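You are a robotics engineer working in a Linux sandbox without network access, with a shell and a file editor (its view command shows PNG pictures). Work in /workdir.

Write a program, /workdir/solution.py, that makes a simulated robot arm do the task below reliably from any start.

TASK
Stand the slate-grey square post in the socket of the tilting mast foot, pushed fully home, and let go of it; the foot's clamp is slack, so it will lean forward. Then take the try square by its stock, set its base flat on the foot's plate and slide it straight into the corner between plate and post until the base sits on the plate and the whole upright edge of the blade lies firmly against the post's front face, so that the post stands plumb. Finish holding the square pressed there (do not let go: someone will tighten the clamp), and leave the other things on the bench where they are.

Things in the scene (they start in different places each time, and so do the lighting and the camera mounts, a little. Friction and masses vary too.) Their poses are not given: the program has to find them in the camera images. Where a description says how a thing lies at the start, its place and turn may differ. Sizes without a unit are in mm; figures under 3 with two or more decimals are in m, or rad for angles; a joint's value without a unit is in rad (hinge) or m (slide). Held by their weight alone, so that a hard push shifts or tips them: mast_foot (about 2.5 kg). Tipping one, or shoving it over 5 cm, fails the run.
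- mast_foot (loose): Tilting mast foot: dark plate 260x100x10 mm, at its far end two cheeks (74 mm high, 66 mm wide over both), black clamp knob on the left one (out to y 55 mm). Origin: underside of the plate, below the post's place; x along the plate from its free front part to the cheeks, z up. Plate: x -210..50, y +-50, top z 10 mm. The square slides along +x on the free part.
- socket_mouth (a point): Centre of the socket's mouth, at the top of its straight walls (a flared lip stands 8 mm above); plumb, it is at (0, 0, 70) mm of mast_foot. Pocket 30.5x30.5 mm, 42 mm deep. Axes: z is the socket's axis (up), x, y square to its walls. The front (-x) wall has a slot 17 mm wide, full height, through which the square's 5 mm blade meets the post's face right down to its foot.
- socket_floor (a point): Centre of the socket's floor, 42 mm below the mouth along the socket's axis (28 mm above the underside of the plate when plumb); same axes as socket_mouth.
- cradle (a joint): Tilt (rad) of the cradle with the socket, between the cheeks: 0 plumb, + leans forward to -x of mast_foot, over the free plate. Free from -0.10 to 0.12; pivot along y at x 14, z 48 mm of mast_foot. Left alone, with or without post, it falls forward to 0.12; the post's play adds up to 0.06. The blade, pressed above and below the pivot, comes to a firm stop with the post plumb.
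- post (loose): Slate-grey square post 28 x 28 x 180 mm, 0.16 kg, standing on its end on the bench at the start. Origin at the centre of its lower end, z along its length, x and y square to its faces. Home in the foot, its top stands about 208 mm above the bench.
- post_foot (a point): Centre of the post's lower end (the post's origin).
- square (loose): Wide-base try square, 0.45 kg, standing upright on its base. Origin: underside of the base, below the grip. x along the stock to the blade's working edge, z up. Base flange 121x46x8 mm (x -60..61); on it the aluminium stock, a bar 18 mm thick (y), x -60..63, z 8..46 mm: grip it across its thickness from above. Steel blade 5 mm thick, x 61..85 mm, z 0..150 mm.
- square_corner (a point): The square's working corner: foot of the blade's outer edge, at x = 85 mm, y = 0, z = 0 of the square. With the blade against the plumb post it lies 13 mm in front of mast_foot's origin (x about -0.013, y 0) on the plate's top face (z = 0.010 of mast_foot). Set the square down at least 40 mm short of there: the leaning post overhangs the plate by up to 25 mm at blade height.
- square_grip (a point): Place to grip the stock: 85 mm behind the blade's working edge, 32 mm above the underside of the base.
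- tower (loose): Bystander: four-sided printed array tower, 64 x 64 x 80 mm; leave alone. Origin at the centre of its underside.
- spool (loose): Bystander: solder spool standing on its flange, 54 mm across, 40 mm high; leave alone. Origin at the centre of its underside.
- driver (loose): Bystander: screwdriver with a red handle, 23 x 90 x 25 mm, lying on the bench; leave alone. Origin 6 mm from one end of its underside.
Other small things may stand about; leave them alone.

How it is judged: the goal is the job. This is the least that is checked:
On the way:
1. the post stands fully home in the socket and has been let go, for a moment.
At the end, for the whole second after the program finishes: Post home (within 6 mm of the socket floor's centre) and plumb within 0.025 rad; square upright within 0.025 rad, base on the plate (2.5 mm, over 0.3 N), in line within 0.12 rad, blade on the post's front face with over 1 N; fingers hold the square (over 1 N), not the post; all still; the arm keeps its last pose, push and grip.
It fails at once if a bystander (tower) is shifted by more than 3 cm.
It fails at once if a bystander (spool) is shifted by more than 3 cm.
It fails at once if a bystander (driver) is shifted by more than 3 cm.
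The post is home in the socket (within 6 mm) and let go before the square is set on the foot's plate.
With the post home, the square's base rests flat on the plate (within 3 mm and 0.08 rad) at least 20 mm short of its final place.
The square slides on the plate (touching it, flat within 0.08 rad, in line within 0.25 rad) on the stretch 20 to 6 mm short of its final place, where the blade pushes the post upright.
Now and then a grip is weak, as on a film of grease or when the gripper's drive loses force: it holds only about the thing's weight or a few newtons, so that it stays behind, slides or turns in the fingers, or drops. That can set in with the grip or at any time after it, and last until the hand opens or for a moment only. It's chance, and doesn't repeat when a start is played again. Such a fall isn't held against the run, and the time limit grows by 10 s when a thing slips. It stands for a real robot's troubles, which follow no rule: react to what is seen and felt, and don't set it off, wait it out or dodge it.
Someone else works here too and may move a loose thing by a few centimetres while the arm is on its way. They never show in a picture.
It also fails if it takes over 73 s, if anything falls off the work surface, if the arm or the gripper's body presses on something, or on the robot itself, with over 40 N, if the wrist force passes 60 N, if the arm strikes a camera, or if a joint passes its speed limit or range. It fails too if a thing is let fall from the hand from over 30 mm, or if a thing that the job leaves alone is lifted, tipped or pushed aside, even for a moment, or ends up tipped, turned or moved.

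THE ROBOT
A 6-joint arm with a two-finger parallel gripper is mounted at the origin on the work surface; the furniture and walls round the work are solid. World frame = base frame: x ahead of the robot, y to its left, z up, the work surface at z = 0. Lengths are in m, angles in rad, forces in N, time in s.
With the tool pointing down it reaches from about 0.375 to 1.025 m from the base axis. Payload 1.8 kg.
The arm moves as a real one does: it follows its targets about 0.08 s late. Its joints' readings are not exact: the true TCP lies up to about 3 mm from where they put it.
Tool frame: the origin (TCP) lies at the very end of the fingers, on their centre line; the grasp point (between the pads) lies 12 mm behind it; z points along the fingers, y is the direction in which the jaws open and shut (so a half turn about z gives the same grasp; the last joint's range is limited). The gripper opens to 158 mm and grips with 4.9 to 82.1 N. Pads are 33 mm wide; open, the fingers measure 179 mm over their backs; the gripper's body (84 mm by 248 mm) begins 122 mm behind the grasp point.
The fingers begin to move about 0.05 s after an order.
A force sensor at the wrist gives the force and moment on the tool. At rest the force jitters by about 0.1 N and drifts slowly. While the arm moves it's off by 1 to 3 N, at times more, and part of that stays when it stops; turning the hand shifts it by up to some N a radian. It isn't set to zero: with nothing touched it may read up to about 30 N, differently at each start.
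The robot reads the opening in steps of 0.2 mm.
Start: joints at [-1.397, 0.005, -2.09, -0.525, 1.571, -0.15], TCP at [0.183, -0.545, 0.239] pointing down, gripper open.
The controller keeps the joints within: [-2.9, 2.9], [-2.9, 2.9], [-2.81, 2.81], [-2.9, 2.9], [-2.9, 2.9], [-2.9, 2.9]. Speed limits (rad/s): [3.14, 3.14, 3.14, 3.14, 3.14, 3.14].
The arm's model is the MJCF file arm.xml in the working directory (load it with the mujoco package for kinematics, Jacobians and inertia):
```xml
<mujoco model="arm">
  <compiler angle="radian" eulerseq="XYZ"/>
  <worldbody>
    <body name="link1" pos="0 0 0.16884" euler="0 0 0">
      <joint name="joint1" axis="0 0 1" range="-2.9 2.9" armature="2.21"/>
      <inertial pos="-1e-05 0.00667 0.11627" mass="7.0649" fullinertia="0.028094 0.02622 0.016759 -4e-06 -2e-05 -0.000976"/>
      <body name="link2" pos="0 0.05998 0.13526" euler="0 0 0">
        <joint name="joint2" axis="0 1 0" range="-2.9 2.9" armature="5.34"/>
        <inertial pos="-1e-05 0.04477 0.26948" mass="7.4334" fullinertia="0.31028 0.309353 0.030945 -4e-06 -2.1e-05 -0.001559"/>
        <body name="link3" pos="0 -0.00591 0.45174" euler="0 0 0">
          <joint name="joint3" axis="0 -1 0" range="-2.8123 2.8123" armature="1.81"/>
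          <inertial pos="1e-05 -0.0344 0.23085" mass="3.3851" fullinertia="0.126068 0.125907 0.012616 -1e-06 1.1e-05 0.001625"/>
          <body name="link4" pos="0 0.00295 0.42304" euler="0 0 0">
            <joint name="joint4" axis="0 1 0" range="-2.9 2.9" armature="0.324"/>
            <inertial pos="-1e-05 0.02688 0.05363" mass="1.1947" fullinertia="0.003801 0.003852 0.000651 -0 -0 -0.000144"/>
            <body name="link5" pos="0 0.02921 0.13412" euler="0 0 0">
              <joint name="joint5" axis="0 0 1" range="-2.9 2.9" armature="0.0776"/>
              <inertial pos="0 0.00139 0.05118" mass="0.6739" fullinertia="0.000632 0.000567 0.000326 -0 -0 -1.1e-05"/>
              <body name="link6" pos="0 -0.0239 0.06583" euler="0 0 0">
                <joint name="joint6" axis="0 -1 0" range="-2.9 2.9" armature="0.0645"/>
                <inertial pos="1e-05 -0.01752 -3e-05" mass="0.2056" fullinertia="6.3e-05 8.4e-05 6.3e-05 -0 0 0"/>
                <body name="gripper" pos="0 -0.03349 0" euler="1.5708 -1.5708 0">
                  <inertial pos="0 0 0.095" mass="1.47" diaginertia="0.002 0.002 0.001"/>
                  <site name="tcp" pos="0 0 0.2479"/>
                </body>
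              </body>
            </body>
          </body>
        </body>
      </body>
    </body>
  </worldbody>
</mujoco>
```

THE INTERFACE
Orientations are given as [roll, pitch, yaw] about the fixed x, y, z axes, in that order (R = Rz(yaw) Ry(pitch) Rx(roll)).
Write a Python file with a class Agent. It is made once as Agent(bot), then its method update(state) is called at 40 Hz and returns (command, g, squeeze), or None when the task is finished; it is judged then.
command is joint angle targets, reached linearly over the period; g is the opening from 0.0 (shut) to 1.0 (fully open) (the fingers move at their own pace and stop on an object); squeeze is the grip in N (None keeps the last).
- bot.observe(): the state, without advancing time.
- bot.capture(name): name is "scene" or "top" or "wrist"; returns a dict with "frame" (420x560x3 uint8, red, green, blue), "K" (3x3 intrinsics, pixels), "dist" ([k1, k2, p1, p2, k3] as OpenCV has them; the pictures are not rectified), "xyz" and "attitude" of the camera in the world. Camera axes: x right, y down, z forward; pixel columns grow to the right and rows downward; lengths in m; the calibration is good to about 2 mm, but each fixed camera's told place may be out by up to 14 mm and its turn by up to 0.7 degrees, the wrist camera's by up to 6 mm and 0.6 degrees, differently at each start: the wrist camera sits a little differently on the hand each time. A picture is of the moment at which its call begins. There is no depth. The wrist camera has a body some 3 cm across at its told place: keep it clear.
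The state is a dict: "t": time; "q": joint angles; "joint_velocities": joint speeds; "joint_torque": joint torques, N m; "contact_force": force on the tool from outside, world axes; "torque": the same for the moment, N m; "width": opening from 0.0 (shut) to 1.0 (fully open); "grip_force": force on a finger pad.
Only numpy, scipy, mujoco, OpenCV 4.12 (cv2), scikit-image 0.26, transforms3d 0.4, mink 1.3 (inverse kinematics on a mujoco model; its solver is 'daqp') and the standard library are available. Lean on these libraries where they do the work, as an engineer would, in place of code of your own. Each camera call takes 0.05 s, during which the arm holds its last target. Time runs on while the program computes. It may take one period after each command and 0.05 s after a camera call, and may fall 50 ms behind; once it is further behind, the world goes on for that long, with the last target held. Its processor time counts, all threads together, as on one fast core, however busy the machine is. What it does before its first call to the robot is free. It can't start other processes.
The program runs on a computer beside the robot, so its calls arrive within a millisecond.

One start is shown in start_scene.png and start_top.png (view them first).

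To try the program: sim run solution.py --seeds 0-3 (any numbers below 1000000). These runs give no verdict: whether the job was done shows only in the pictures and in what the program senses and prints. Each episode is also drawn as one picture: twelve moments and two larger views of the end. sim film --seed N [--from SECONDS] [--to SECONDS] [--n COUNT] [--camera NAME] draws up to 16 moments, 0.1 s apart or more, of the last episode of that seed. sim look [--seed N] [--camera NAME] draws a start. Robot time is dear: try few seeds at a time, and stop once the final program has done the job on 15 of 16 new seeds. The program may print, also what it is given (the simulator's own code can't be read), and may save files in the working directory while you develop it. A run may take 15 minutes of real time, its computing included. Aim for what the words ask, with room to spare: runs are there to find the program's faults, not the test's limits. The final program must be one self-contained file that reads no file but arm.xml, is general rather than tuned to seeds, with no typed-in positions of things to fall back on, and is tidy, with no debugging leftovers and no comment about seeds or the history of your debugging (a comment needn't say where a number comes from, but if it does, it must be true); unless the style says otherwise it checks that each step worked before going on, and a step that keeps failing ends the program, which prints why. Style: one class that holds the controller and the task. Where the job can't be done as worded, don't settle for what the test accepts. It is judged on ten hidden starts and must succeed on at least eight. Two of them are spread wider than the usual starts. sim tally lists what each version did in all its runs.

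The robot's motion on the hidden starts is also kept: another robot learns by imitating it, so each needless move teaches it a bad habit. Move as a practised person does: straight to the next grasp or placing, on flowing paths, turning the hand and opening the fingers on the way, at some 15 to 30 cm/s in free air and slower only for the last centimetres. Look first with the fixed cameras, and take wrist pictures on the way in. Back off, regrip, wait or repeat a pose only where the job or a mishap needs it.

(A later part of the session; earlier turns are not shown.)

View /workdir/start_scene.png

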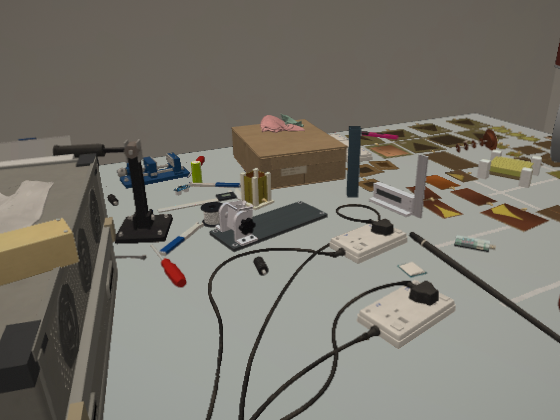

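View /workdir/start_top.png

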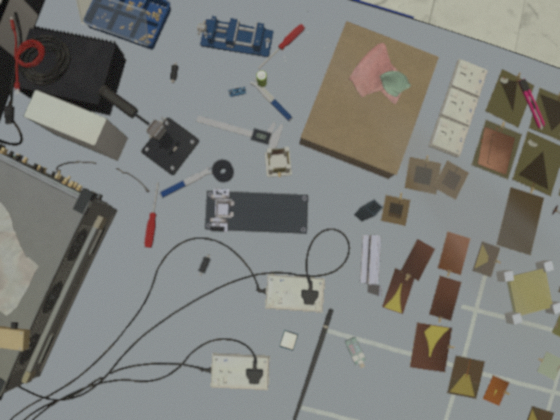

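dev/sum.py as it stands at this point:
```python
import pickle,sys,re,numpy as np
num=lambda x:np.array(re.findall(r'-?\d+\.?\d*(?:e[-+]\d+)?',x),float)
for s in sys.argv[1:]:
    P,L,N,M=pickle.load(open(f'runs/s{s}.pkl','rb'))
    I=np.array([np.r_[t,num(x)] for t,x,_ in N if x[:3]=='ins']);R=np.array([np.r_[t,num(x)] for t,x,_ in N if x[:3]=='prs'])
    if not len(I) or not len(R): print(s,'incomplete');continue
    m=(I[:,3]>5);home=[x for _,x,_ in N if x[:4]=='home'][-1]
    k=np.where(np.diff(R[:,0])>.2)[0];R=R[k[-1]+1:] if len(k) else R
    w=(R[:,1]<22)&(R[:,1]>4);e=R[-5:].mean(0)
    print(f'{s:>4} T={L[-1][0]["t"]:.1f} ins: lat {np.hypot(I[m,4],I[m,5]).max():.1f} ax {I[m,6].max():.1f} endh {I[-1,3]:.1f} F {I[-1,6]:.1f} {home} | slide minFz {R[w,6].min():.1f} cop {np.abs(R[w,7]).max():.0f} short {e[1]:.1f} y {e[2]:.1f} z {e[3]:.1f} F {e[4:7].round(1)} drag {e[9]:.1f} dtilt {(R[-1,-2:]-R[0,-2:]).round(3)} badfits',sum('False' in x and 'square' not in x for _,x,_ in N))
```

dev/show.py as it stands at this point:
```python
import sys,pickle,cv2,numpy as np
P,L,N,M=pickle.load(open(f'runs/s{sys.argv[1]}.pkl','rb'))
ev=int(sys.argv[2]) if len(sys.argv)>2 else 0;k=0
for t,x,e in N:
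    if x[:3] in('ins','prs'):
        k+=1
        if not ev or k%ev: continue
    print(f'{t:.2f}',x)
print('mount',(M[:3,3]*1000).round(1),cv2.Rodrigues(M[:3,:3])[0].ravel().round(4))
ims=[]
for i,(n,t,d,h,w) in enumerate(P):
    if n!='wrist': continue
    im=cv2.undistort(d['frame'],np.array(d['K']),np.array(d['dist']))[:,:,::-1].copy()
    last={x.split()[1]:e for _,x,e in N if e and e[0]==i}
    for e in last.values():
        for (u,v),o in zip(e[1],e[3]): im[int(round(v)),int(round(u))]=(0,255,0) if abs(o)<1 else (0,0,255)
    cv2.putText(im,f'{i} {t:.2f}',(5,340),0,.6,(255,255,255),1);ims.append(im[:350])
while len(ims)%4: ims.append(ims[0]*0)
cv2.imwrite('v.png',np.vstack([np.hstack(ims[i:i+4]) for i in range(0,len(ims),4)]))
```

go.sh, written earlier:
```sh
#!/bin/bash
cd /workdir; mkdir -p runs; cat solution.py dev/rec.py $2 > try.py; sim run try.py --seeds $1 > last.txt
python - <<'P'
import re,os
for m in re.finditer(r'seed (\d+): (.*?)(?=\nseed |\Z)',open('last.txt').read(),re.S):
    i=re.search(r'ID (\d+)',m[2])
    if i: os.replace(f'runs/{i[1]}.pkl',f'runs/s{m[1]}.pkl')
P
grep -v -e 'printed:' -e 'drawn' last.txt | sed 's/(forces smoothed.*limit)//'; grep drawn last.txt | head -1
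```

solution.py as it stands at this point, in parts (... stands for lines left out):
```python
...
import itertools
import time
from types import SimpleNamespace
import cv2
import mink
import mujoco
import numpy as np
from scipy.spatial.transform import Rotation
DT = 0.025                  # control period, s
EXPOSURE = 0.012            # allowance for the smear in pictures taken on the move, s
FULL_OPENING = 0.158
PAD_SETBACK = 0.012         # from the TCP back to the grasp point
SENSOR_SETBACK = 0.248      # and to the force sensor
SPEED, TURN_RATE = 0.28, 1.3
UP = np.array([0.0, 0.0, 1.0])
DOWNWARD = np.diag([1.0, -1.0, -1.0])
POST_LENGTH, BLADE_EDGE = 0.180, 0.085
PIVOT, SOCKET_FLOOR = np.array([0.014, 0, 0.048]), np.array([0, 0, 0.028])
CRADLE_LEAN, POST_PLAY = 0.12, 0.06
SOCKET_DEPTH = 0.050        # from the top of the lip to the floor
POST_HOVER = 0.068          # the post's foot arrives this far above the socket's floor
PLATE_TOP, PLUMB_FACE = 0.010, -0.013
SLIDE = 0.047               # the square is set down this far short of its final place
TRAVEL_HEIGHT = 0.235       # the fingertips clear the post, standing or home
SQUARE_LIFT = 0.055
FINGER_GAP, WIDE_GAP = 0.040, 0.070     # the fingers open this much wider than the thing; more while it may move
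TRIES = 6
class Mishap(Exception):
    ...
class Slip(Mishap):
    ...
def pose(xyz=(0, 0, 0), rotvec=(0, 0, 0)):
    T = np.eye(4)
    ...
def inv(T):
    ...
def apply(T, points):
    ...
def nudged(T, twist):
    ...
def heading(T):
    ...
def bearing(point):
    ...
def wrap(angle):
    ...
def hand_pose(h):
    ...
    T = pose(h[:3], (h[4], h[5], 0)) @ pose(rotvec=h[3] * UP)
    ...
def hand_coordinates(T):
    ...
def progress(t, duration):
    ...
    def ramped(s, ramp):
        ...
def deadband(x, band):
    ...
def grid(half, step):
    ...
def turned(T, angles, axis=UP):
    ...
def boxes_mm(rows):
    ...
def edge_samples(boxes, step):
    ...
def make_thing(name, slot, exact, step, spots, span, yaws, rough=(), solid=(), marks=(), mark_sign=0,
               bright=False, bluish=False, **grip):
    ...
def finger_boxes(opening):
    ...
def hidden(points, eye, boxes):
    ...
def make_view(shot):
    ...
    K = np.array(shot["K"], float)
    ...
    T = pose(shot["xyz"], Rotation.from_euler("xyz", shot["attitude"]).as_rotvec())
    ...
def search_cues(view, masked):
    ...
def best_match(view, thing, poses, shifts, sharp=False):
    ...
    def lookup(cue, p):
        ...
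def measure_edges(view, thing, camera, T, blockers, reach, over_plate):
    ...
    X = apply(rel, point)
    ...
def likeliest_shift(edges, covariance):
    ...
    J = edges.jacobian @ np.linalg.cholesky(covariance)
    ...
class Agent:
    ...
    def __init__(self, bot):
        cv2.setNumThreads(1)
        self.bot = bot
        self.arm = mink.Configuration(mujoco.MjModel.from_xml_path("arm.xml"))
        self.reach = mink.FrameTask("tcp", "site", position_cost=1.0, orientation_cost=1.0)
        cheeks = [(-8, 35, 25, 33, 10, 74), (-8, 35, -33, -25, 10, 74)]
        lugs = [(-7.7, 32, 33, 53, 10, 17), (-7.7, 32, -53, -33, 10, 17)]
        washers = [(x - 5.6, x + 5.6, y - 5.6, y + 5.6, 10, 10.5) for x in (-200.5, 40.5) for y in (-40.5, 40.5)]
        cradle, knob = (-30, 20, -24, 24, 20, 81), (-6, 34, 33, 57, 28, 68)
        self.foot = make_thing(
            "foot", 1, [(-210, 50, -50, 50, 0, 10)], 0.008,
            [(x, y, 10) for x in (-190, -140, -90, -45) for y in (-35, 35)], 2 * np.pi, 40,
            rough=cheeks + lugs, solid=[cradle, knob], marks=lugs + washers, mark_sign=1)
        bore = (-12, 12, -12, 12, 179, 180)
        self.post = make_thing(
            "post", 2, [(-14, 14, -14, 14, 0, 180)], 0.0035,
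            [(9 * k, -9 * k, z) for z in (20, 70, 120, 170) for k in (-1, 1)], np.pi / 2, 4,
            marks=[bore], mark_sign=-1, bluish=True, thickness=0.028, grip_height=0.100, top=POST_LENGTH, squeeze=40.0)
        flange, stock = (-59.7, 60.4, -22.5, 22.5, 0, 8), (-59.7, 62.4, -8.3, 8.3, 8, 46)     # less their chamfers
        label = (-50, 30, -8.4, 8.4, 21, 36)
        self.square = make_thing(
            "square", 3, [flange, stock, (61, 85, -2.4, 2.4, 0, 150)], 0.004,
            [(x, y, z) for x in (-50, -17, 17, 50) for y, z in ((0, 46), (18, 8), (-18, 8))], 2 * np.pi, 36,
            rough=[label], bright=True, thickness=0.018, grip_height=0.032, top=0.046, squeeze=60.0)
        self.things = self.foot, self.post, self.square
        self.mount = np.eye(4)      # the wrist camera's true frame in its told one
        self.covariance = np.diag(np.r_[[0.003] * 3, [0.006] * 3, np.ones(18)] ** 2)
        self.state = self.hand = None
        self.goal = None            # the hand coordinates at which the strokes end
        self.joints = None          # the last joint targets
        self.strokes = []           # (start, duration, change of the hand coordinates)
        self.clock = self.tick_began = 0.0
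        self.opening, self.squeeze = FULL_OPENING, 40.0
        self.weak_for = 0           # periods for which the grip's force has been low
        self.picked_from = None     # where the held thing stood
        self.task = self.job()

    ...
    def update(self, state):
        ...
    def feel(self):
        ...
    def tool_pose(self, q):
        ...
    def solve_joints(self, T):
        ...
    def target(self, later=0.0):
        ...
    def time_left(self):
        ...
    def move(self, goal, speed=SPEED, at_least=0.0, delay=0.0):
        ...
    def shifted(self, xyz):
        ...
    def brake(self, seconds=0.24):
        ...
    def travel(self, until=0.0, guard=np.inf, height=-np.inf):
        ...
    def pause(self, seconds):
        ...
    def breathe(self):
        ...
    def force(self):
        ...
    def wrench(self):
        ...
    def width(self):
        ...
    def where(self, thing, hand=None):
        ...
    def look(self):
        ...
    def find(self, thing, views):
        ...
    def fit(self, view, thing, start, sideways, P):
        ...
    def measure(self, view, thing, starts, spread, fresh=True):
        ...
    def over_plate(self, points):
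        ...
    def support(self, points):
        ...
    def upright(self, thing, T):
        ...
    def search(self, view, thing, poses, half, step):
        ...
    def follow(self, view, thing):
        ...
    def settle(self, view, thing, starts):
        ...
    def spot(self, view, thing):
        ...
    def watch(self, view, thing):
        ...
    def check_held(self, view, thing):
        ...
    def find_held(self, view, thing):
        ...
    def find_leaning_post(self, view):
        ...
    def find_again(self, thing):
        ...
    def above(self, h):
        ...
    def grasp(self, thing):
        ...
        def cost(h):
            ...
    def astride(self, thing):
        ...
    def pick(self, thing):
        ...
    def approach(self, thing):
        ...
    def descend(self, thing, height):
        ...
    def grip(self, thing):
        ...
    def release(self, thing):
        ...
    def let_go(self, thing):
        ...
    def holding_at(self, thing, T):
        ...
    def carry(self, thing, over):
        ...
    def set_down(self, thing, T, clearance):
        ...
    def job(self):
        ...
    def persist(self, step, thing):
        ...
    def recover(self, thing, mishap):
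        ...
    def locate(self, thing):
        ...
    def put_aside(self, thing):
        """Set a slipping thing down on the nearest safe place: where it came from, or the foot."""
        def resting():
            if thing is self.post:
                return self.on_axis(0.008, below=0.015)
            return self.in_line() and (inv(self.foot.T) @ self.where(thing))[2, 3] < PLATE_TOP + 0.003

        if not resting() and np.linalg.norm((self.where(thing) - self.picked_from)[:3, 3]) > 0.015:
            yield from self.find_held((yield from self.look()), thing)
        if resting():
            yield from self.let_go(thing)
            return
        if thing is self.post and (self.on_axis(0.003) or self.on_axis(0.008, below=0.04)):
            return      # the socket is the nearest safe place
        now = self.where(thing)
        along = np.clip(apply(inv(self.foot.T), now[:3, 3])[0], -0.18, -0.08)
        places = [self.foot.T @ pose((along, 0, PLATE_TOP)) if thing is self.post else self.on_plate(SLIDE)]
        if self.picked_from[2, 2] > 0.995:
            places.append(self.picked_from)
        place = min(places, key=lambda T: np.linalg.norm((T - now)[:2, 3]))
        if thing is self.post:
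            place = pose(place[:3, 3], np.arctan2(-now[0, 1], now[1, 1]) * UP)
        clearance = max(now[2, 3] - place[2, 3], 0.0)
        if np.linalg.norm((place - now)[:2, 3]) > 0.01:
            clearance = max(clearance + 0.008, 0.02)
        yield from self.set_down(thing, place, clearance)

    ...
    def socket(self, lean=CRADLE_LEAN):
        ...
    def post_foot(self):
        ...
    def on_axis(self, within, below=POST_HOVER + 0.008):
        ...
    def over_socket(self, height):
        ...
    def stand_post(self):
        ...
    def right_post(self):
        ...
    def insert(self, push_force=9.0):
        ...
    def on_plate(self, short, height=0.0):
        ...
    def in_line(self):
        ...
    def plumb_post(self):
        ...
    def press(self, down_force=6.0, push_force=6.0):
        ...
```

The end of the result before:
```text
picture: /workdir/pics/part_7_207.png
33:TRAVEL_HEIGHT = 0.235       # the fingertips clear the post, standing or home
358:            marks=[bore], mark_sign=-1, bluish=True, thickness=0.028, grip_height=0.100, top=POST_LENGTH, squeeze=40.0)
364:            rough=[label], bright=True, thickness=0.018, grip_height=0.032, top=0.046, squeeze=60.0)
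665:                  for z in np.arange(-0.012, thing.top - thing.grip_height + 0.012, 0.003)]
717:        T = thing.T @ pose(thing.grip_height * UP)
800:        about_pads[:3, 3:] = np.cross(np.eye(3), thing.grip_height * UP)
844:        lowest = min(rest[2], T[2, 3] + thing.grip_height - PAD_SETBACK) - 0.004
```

```bash
cd /workdir && cat > /tmp/e.py <<'P'
exec(open('dev/ed.py').read())
rep('''        self.post = make_thing(
''','''        # The post is gripped high enough for the fingertips to stay above what stands next to it.
        self.post = make_thing(
''')
rep('grip_height=0.100','grip_height=0.124')
rep('clearance = max(now[2, 3] - place[2, 3], 0.0)','clearance = max(now[2, 3] - place[2, 3], 0.005)')
save()
P
python /tmp/e.py; dev/go.sh 214,105; dev/go.sh 13 dev/drop_post.py;  python dev/sum.py 214 105 13; python dev/show.py 214 | grep post | cut -c1-130; sim tally | tail -3
```

View /workdir/v.png

```text
seed 214: ran (21.45 s)
  peaks : {'wrist_N': 10.14, 'joint_speed': 0.34}; upsets: ['post was moved 24 mm at 3.0 s']
    Done: the square is held against the post, ready for the clamp.
    ID 1799216929242922054 t 20.15
seed 105: ran (20.37 s)
  peaks : {'wrist_N': 10.1, 'joint_speed': 0.54}; upsets: ['post was moved 29 mm at 3.8 s']
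    Done: the square is held against the post, ready for the clamp.
    ID 1799216929389744354 t 19.075
2 run
seed 105 drawn, picture: /workdir/pics/film_77_105.png
seed 13: ran (40.53 s)
  peaks : {'wrist_N': 9.85, 'joint_speed': 0.56}; upsets: ['post was moved 32 mm at 2.8 s']
    6.1 s: the grip on the post has gone weak
    6.3 s: the post has left the fingers
    10.7 s: the post is no longer in its place
    Done: the square is held against the post, ready for the clamp.
    ID 1799216967359370202 t 39.225
1 run
seed 13 drawn, picture: /workdir/pics/film_78_13.png
 214 T=20.1 ins: lat 0.9 ax 0.4 endh -0.5 F 9.7 home [-0.703  0.895 -2.488] | slide minFz 8.1 cop 19 short -0.8 y 0.5 z 11.4 F [-7.   2.5  9. ] drag 1.6 dtilt [0.002 0.   ] badfits 10
 105 T=19.1 ins: lat 1.2 ax 0.7 endh -0.6 F 10.4 home [-0.894  0.892 -2.119] | slide minFz 7.2 cop 17 short -0.1 y 0.2 z 11.0 F [-7.3  2.1  7.7] drag 1.8 dtilt [0.001 0.   ] badfits 10
  13 T=39.2 ins: lat 0.9 ax 0.4 endh -1.4 F 9.2 home [-0.597  1.518 -2.598] | slide minFz 6.7 cop 36 short -0.5 y -0.0 z 10.4 F [-7.6  2.7 10.2] drag 2.0 dtilt [0.001 0.   ] badfits 35
0.30 find post 1.719
3.12 fit post False 0.926 162 [0.867 0.733 1.   ] [-2.809 -0.185 -0.688] [-0.    -0.001 -0.009] [ 0.724  0.463 -2.749]
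3.60 fit post False 0.443 162 [0.216 0.465 0.49 ] [9.941 1.962 0.212] [-0.     0.     0.012] [-0.195 -0.335  0.768]
3.65 fit post False 0.951 162 [0.8   0.933 1.   ] [-0.064 -0.096 -0.488] [-0.    -0.001  0.003] [ 0.197  0.161 -1.168]
4.35 fit post False 0.978 162 [0.893 0.983 1.   ] [-0.364  0.098  0.031] [-0.   -0.   -0.01] [0.02  0.088 0.098]
5.67 fit post True 1.000 86 [1. 1. 1.] [0.263 0.571 0.336] [ 0.005 -0.001 -0.002] [-1.068  0.228  0.624]
5.70 fit post True 1.000 86 [1. 1. 1.] [0.269 0.572 0.335] [ 0.005 -0.001 -0.002] [-1.067  0.23   0.622]
5.72 fit post True 1.000 86 [1. 1. 1.] [0.261 0.571 0.334] [ 0.005 -0.001 -0.002] [-1.07   0.226  0.619]
6.92 fit post True 0.988 86 [1.    0.967 1.   ] [0.05  0.012 0.113] [0. 0. 0.] [0.032 0.026 0.126]
7.33 fit post True 0.977 86 [1.    0.933 1.   ] [0.008 0.    0.091] [-0.     0.    -0.001] [-0.004  0.004  0.032]
10.40 fit post False 0.915 114 [1.    0.977 0.868] [-0.708  0.598 -2.44 ] [0.006 0.007 0.005] [-0.023 -0.208 -0.116]
version 23, try.py: 2 runs, on seeds 105,214; peak wrist force 10 N, highest fall 0 mm, largest shift of a thing to be left alone 0 mm
version 24, try.py: 1 runs, on seeds 13; peak wrist force 10 N, highest fall 52 mm, largest shift of a thing to be left alone 0 mm
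The program as it stands hasn't run.
```

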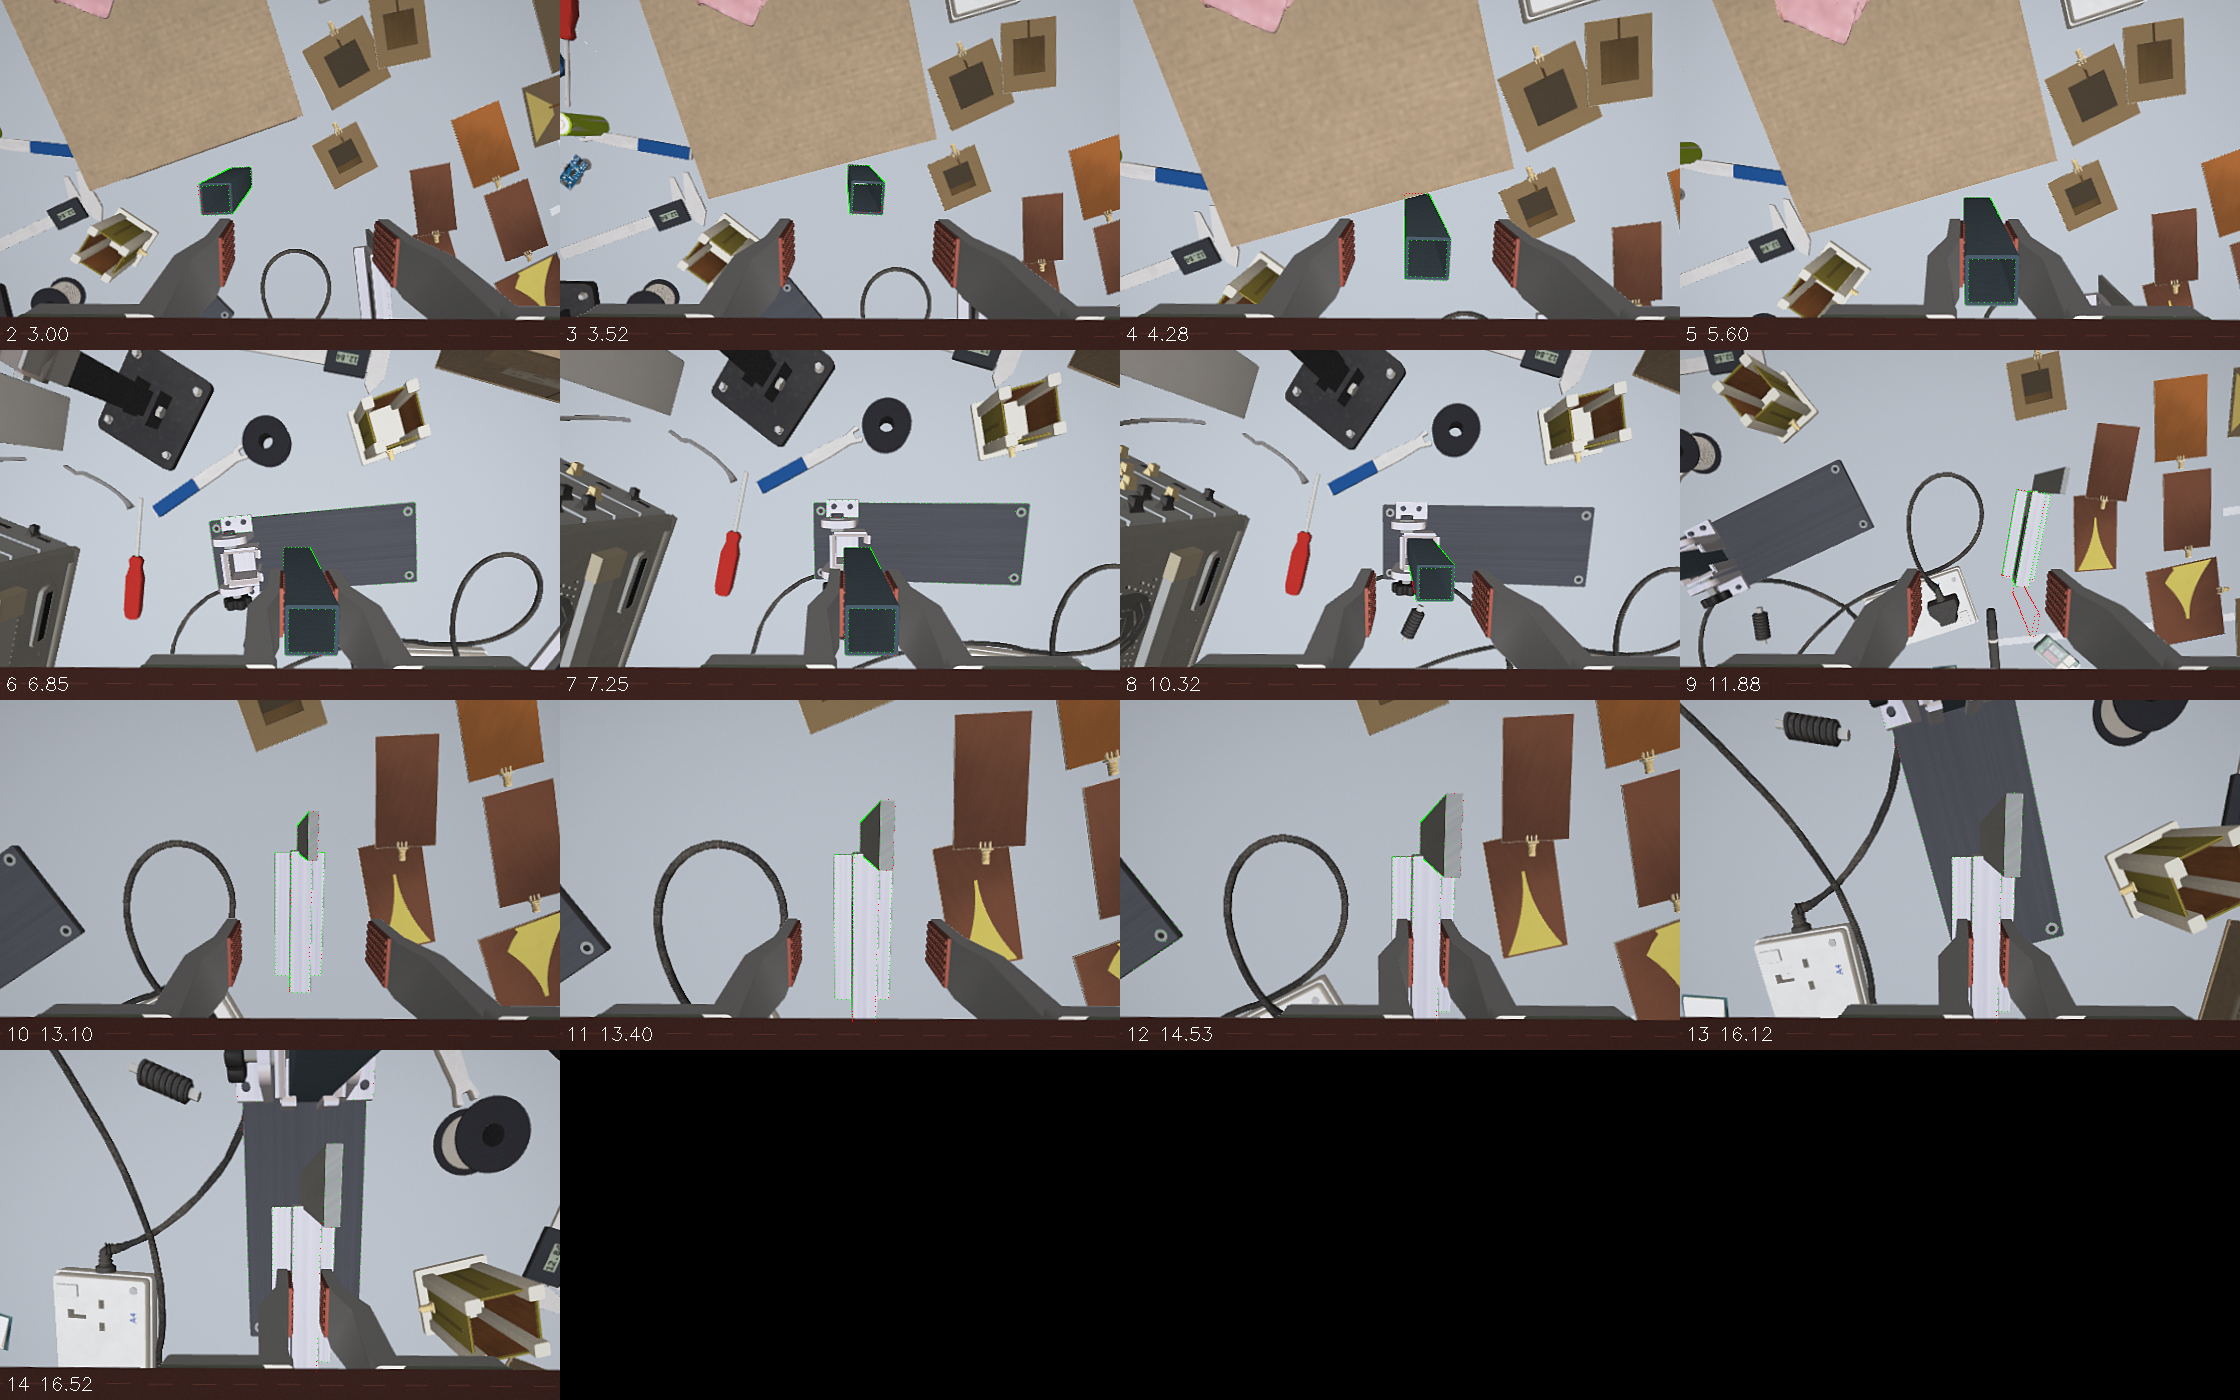

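```bash
cd /workdir && awk 'length>120{print "long",FNR}' solution.py; grep -n -i 'seed\|debug\|todo\|print(\|open(' solution.py; sed -n '536,600p;783,850p' solution.py; for r in 300-303 304-307; do sim run solution.py --seeds $r | sed 's/(forces smoothed.*limit)//' | grep -v printed; done; sim tally | tail -1
```

```text
397:            print(f"Stopped: {mishap}")
867:        print("Done: the square is held against the post, ready for the clamp.")
880:                print(f"{self.state['t']:.1f} s: {mishap}")
            raise Mishap(f"the fixed cameras do not show the {thing.name}")
        thing.T = thing.guesses.pop(0)

    def fit(self, view, thing, start, sideways, P):
        """An iterated Kalman update, from the covariance P, of the thing's pose and the camera's mount.

        It sets out from the thing's pose start, with the camera moved sideways. The result is None
        unless the picture's edges of every direction agree with the outcome.
        """
        blockers = [(view.hand, finger_boxes(view.opening))]
        blockers += [(self.where(t, view.hand), t.boxes) for t in self.things if t is not thing]
        x, both = np.zeros(24), np.r_[:6, thing.slot]
        x[0] = sideways
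        for reach in (14, 5, 3.5, 2.5):
            T = nudged(start, x[thing.slot])
            T = view.hand @ T if thing.held else T
            edges = measure_edges(view, thing, view.told @ nudged(self.mount, x[:6]), T, blockers, reach,
                                  self.over_plate(T[:3, 3]))
            if edges is None:
                return None
            if reach > 10:
                x[both] += likeliest_shift(edges, P[np.ix_(both, both)])
                continue
            shown = np.isfinite(edges.offset)
            J = np.zeros((shown.sum(), 24))
            J[:, both] = edges.jacobian[shown]
            z = edges.offset[shown] + J @ x
            for _ in range(3):
                weight = 0.6 / (1 + ((z - J @ x) / (0.25 * reach)) ** 2)
                information = inv(P) + J.T * weight @ J
                x = np.linalg.solve(information, J.T @ (weight * z))
            yield from self.breathe()
        agrees = np.abs(edges.offset) < 1.2
        counts = np.where(shown, 1.0, 0.5)      # an edge that does not show may only lack contrast
        shares = [agrees[along].sum() / counts[along].sum() for along in edges.axis == np.c_[:3]
                  if along.sum() >= max(4, 0.07 * len(along))]
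        if len(shares) < 2 or min(shares) <= 0.38 or agrees.sum() <= 0.63 * counts.sum():
            return None
        return SimpleNamespace(start=start, x=x, covariance=inv(information), merit=2 * agrees.sum() - len(agrees))

    def measure(self, view, thing, starts, spread, fresh=True):
        """Fit the thing from each of the start poses and keep the best fit; False if none is good.

        spread is all the doubt about a fresh start, or else what is added to the filter's own.
        """
        P = self.covariance.copy()
        if fresh:
            P[thing.slot] = P[:, thing.slot] = 0
        smear = np.zeros(24)
        smear[thing.slot][:2] = 0.0 if thing.held else view.smear
        P += np.diag(smear ** 2)
        P[:6, :6] += np.diag(np.square([3e-4] * 3 + [5e-4] * 3))
        P[thing.slot, thing.slot] += np.diag(np.square(spread))
        fits = []
        # A held thing is so near the camera that doubt about the mount is worth many pixels.
        offsets = (0.0, -0.005, 0.005) if thing.held and P[0, 0] > 0.0022 ** 2 else (0.0,)
        for start, sideways in itertools.product(starts, offsets):
            fits.append((yield from self.fit(view, thing, start, sideways, P)))
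        best = max(filter(None, fits), key=lambda fit: fit.merit, default=None)
        if best is None:
            return False
        thing.T, thing.tracked, thing.confirmed = best.start, True, True
        self.covariance, self.mount = best.covariance + np.diag(smear ** 2), nudged(self.mount, best.x[:6])
        for each in self.things:
            each.T = nudged(each.T, best.x[each.slot])
    def grip(self, thing):
        """Close the fingers, check their gap, and note how the thing sits between them."""
        self.opening, self.squeeze = 0.0, thing.squeeze
        widths = []
        while len(widths) < 8 or np.ptp(widths[-4:]) > 3e-4:
            widths.append(self.width())
            yield
        if abs(self.width() - thing.thickness) > 0.003:
            raise Mishap(f"the fingers did not close on the {thing.name}")
        # The pads centre the thing and nearly square it; only its place and pitch between them are kept.
        T = inv(self.hand) @ thing.T
        flip = np.pi if thing is self.square and T[0, 0] < 0 else 0.0
        self.picked_from, self.weak_for = thing.T, 0
        thing.T = pose((T[0, 3], 0, T[2, 3]), (0, np.arctan2(-T[0, 2], -T[2, 2]), 0)) @ hand_pose([0, 0, 0, flip, 0, 0])
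        thing.held = True
        self.covariance[thing.slot] = self.covariance[:, thing.slot] = 0
        doubt = [2e-3, 4e-4, 1.5e-3, 0.012, 7e-3, 0.02] if thing is self.post else [2e-3, 4e-4, 3e-4, 2e-3, 2e-3, 5e-3]
        about_pads = np.eye(6)
        about_pads[:3, 3:] = np.cross(np.eye(3), thing.grip_height * UP)
        self.covariance[thing.slot, thing.slot] = about_pads @ np.diag(np.square(doubt)) @ about_pads.T
        self.covariance[:3, :3] += 0.0015 ** 2 * np.eye(3)      # the mount's estimate has taken in the arm's errors

    def release(self, thing):
        """Start to open the fingers; the thing is taken to stay where it is."""
        thing.T, thing.held, thing.tracked = self.where(thing), False, False
        self.opening = thing.thickness + FINGER_GAP

    def let_go(self, thing):
        self.release(thing)
        yield
        while self.width() < self.opening - 0.018:
            yield

    def holding_at(self, thing, T):
        """Hand coordinates that put the held thing at pose T."""
        return hand_coordinates(T @ inv(thing.T))

    def carry(self, thing, over):
        """Lift the held thing and take it to the hand coordinates over(), which follow the foot."""
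        lift = self.move(self.shifted((over()[2] - self.goal[2]) * UP), speed=0.2)
        across = self.move(over(), delay=0.55 * lift)
        looks = (across - 0.1, 0.55, 0.15) if across > 1.1 else (0.1,)
        for until in looks:
            yield from self.travel(until, guard=25)
            view = yield from self.look()
            yield from self.check_held(view, thing)
            seen = yield from (self.follow if until > 0.6 else self.watch)(view, self.foot)
            aside = np.linalg.norm((over() - self.goal)[:3])
            self.move(over(), at_least=self.time_left())
        if not seen:
            self.move(self.shifted(0.12 * UP), speed=0.2)
            yield from self.travel()
            yield from self.watch((yield from self.look()), self.foot)
            raise Mishap("the wrist camera did not show the foot")
        yield from self.travel(0.25 if aside < 0.004 else 0.05, guard=25)

    def set_down(self, thing, T, clearance):
        """Take the held thing over the pose T and lower it until it rests there."""
        rest = self.holding_at(thing, T)
        self.move(rest + np.r_[clearance * UP, 0, 0, 0])
        yield from self.travel(0.15)
        # Unless it feels the thing land, the hand goes on down as far as if the thing had not slid at all.
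        lowest = min(rest[2], T[2, 3] + thing.grip_height - PAD_SETBACK) - 0.004
        tare, speed = self.force(), 0.0
        while self.goal[2] > lowest and self.force()[2] - tare[2] < (4 if self.goal[2] < rest[2] + 0.02 else 10):
            speed = min(speed + 0.01, np.interp(self.goal[2] - rest[2], [0.005, 0.04], [0.02, 0.12]))
            self.goal = self.shifted(-speed * DT * UP)
            yield
seed 300: ran (20.7 s)
  peaks : {'wrist_N': 9.66, 'joint_speed': 0.54}; upsets: ['post was moved 15 mm at 3.5 s']
    Done: the square is held against the post, ready for the clamp.
seed 301: ran (19.9 s)
  peaks : {'wrist_N': 9.88, 'joint_speed': 0.55}; upsets: ['post was moved 23 mm at 2.9 s']
    Done: the square is held against the post, ready for the clamp.
seed 302: ran (20.95 s)
  peaks : {'wrist_N': 9.5, 'joint_speed': 0.33}; upsets: ['post was moved 35 mm at 2.9 s']
    Done: the square is held against the post, ready for the clamp.
seed 303: ran (20.45 s)
  peaks : {'wrist_N': 9.34, 'joint_speed': 0.49}
    Done: the square is held against the post, ready for the clamp.
seed 300 drawn, picture: /workdir/pics/film_82_300.png
seed 301 drawn, picture: /workdir/pics/film_82_301.png
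seed 302 drawn, picture: /workdir/pics/film_82_302.png
seed 303 drawn, picture: /workdir/pics/film_82_303.png
4 run
seed 304: ran (21.02 s)
  peaks : {'wrist_N': 9.18, 'joint_speed': 0.44}
    Done: the square is held against the post, ready for the clamp.
seed 305: ran (20.22 s)
  peaks : {'wrist_N': 9.52, 'joint_speed': 0.36}; upsets: ['post was moved 32 mm at 2.9 s']
    Done: the square is held against the post, ready for the clamp.
seed 306: ran (20.17 s)
  peaks : {'wrist_N': 10.16, 'joint_speed': 0.56}; upsets: ['post was moved 31 mm at 2.7 s']
    Done: the square is held against the post, ready for the clamp.
seed 307: ran (20.95 s)
  peaks : {'wrist_N': 10.41, 'joint_speed': 0.39}
    Done: the square is held against the post, ready for the clamp.
seed 304 drawn, picture: /workdir/pics/film_86_304.png
seed 305 drawn, picture: /workdir/pics/film_86_305.png
seed 306 drawn, picture: /workdir/pics/film_86_306.png
seed 307 drawn, picture: /workdir/pics/film_86_307.png
4 run
version 25, solution.py as it stands: 8 runs, on seeds 300-307; peak wrist force 10 N, highest fall 0 mm, largest shift of a thing to be left alone 0 mm
```

```bash
cd /workdir && for r in 308-311 312-315; do sim run solution.py --seeds $r | sed 's/(forces smoothed.*limit)//' | grep -v -e printed -e drawn; done; sim tally | tail -1; python - <<'P'
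import cv2,glob,numpy as np
ims=[]
for s in range(300,316):
    f=glob.glob(f'/workdir/pics/film_*_{s}.png')[0];im=cv2.imread(f)
    w=im[675:1035,150:480];sc=cv2.resize(im[490:610,980:1110],None,fx=3,fy=3,interpolation=cv2.INTER_CUBIC)[:,30:270]
    t=np.hstack([sc,w]);cv2.putText(t,str(s),(5,25),0,.8,(0,255,255),2);ims.append(t)
cv2.imwrite('/workdir/v.png',np.vstack([np.hstack(ims[i:i+4]) for i in range(0,16,4)]))
P
```

View /workdir/v.png

```text
seed 308: ran (21.57 s)
  peaks : {'wrist_N': 9.63, 'joint_speed': 0.29}; upsets: ['post was moved 21 mm at 2.7 s']
    Done: the square is held against the post, ready for the clamp.
seed 309: ran (20.87 s)
  peaks : {'wrist_N': 9.32, 'joint_speed': 0.34}
    Done: the square is held against the post, ready for the clamp.
seed 310: ran (21.37 s)
  peaks : {'wrist_N': 8.6, 'joint_speed': 0.31}
    Done: the square is held against the post, ready for the clamp.
seed 311: ran (21.17 s)
  peaks : {'wrist_N': 11.2, 'joint_speed': 0.36}
    Done: the square is held against the post, ready for the clamp.
4 run
seed 312: ran (20.67 s)
  peaks : {'wrist_N': 10.83, 'joint_speed': 0.29}; upsets: ['post was moved 31 mm at 3.5 s']
    Done: the square is held against the post, ready for the clamp.
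seed 313: ran (24.87 s)
  peaks : {'wrist_N': 9.59, 'joint_speed': 0.5}; upsets: ['post was moved 16 mm at 2.6 s']
    5.5 s: the grip on the post has gone weak
    Done: the square is held against the post, ready for the clamp.
seed 314: ran (22.95 s)
  peaks : {'wrist_N': 8.99, 'joint_speed': 0.33}; upsets: ['post was moved 18 mm at 3.1 s']
    9.1 s: the grip on the post has gone weak
    Done: the square is held against the post, ready for the clamp.
seed 315: ran (20.1 s)
  peaks : {'wrist_N': 10.98, 'joint_speed': 0.54}
    Done: the square is held against the post, ready for the clamp.
4 run
version 25, solution.py as it stands: 16 runs, on seeds 300-315; peak wrist force 11 N, highest fall 0 mm, largest shift of a thing to be left alone 0 mm
```

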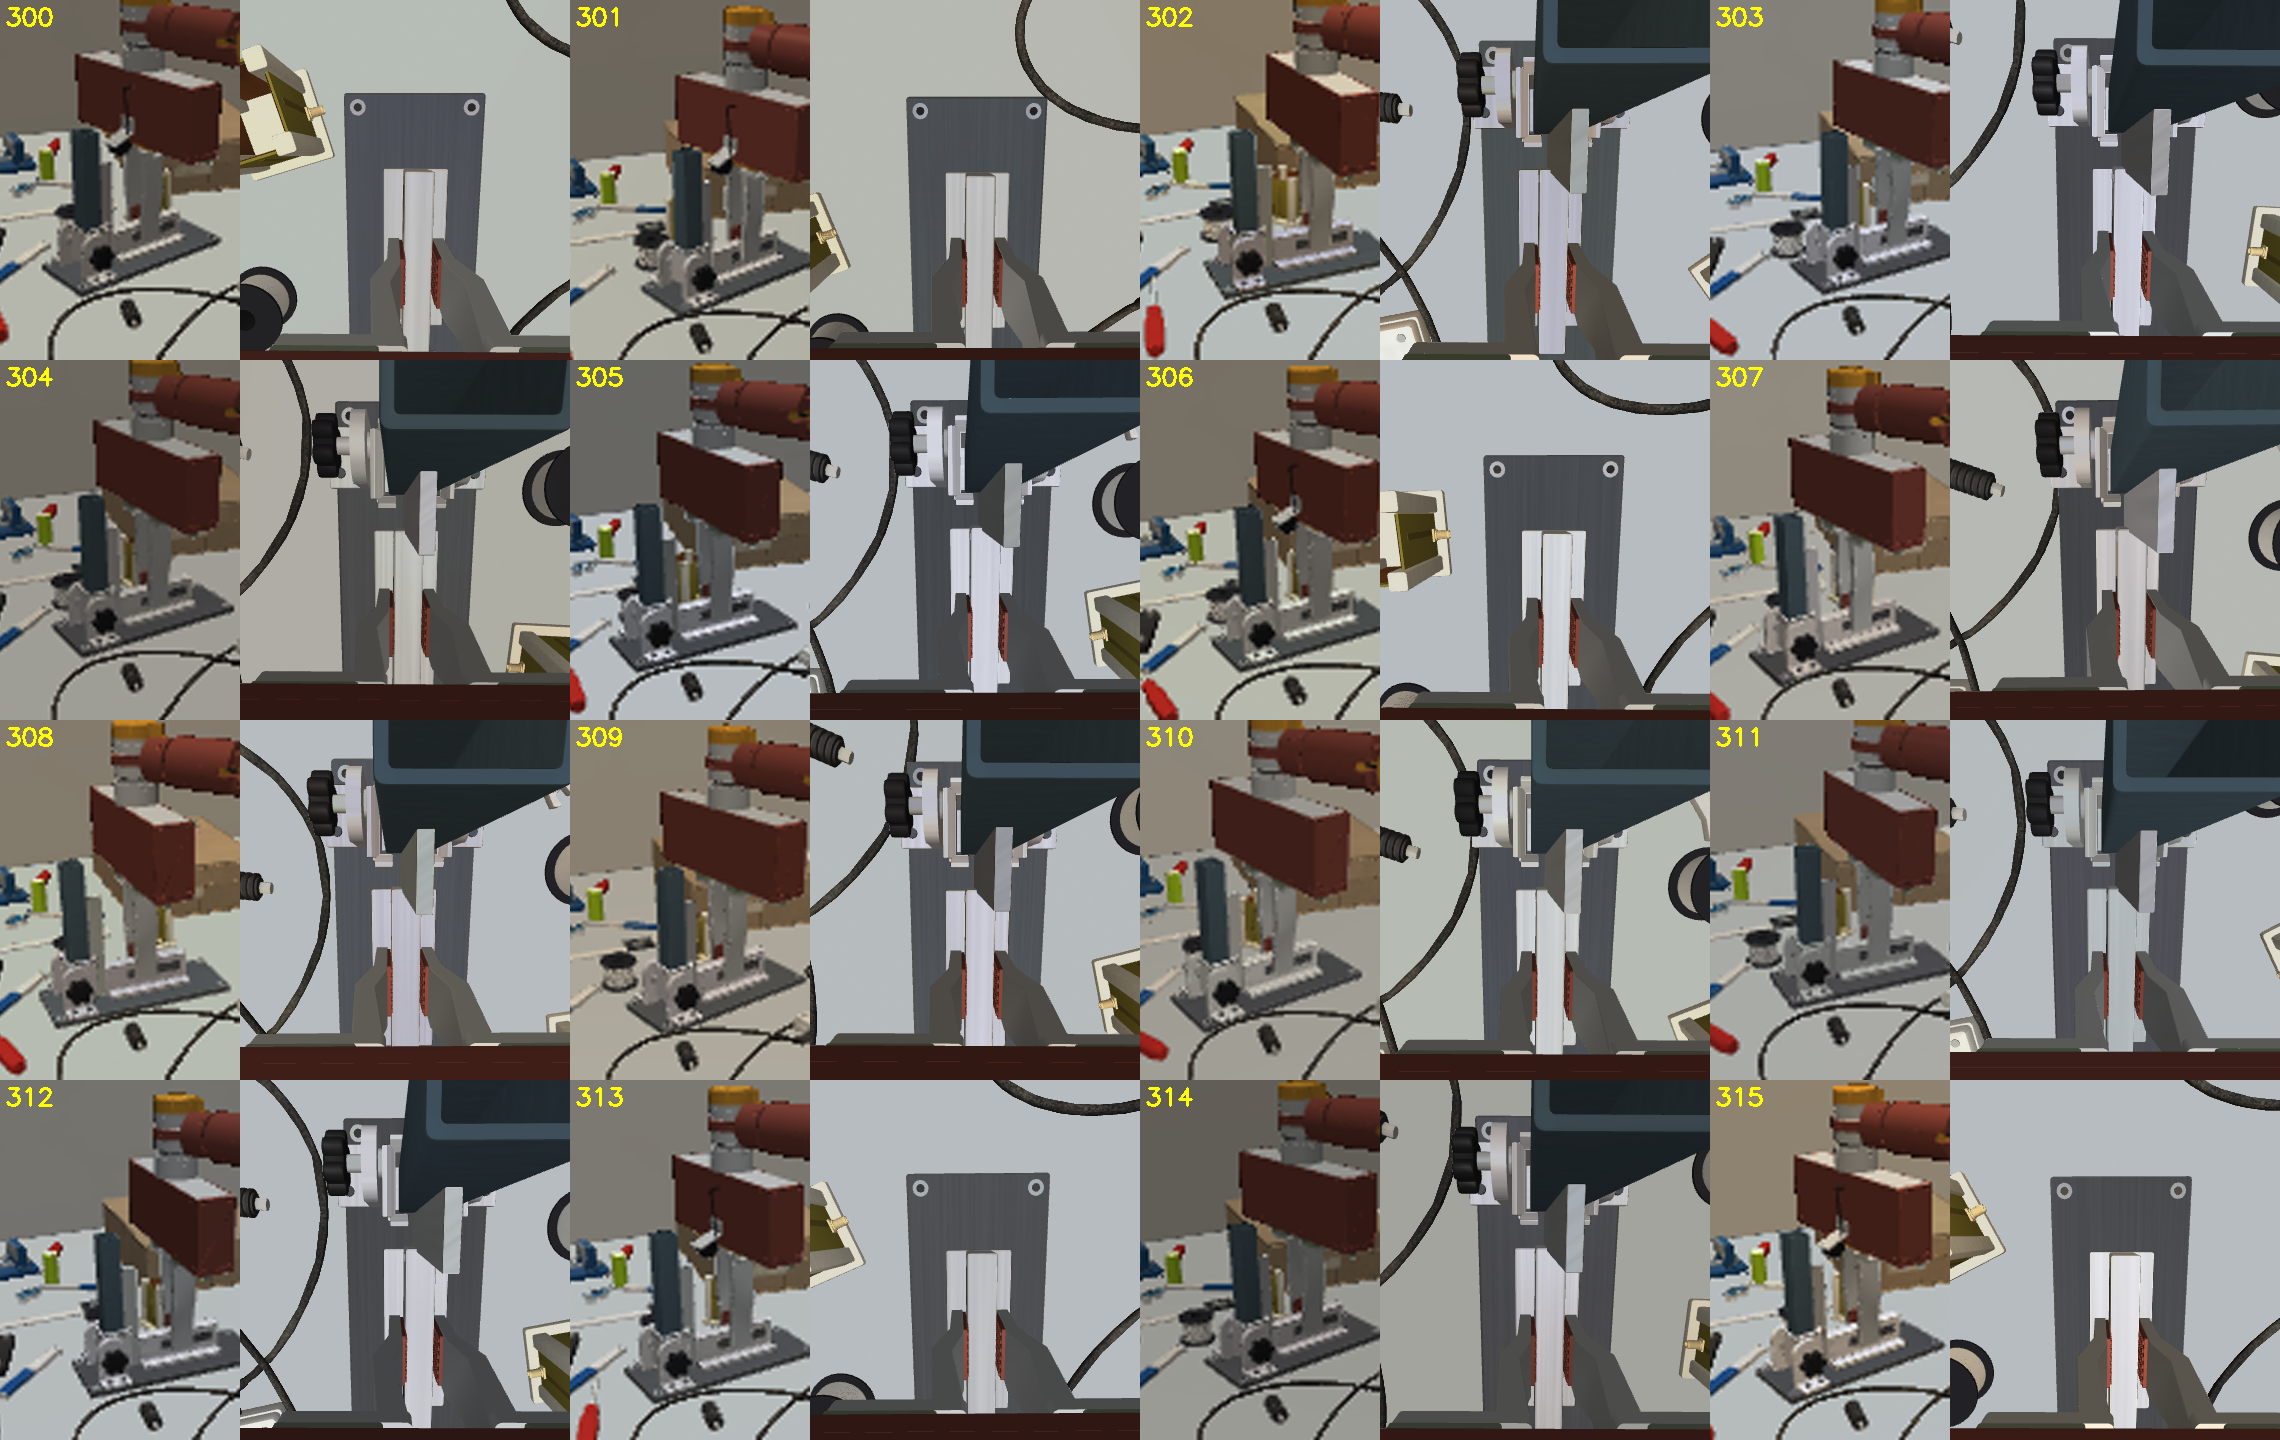

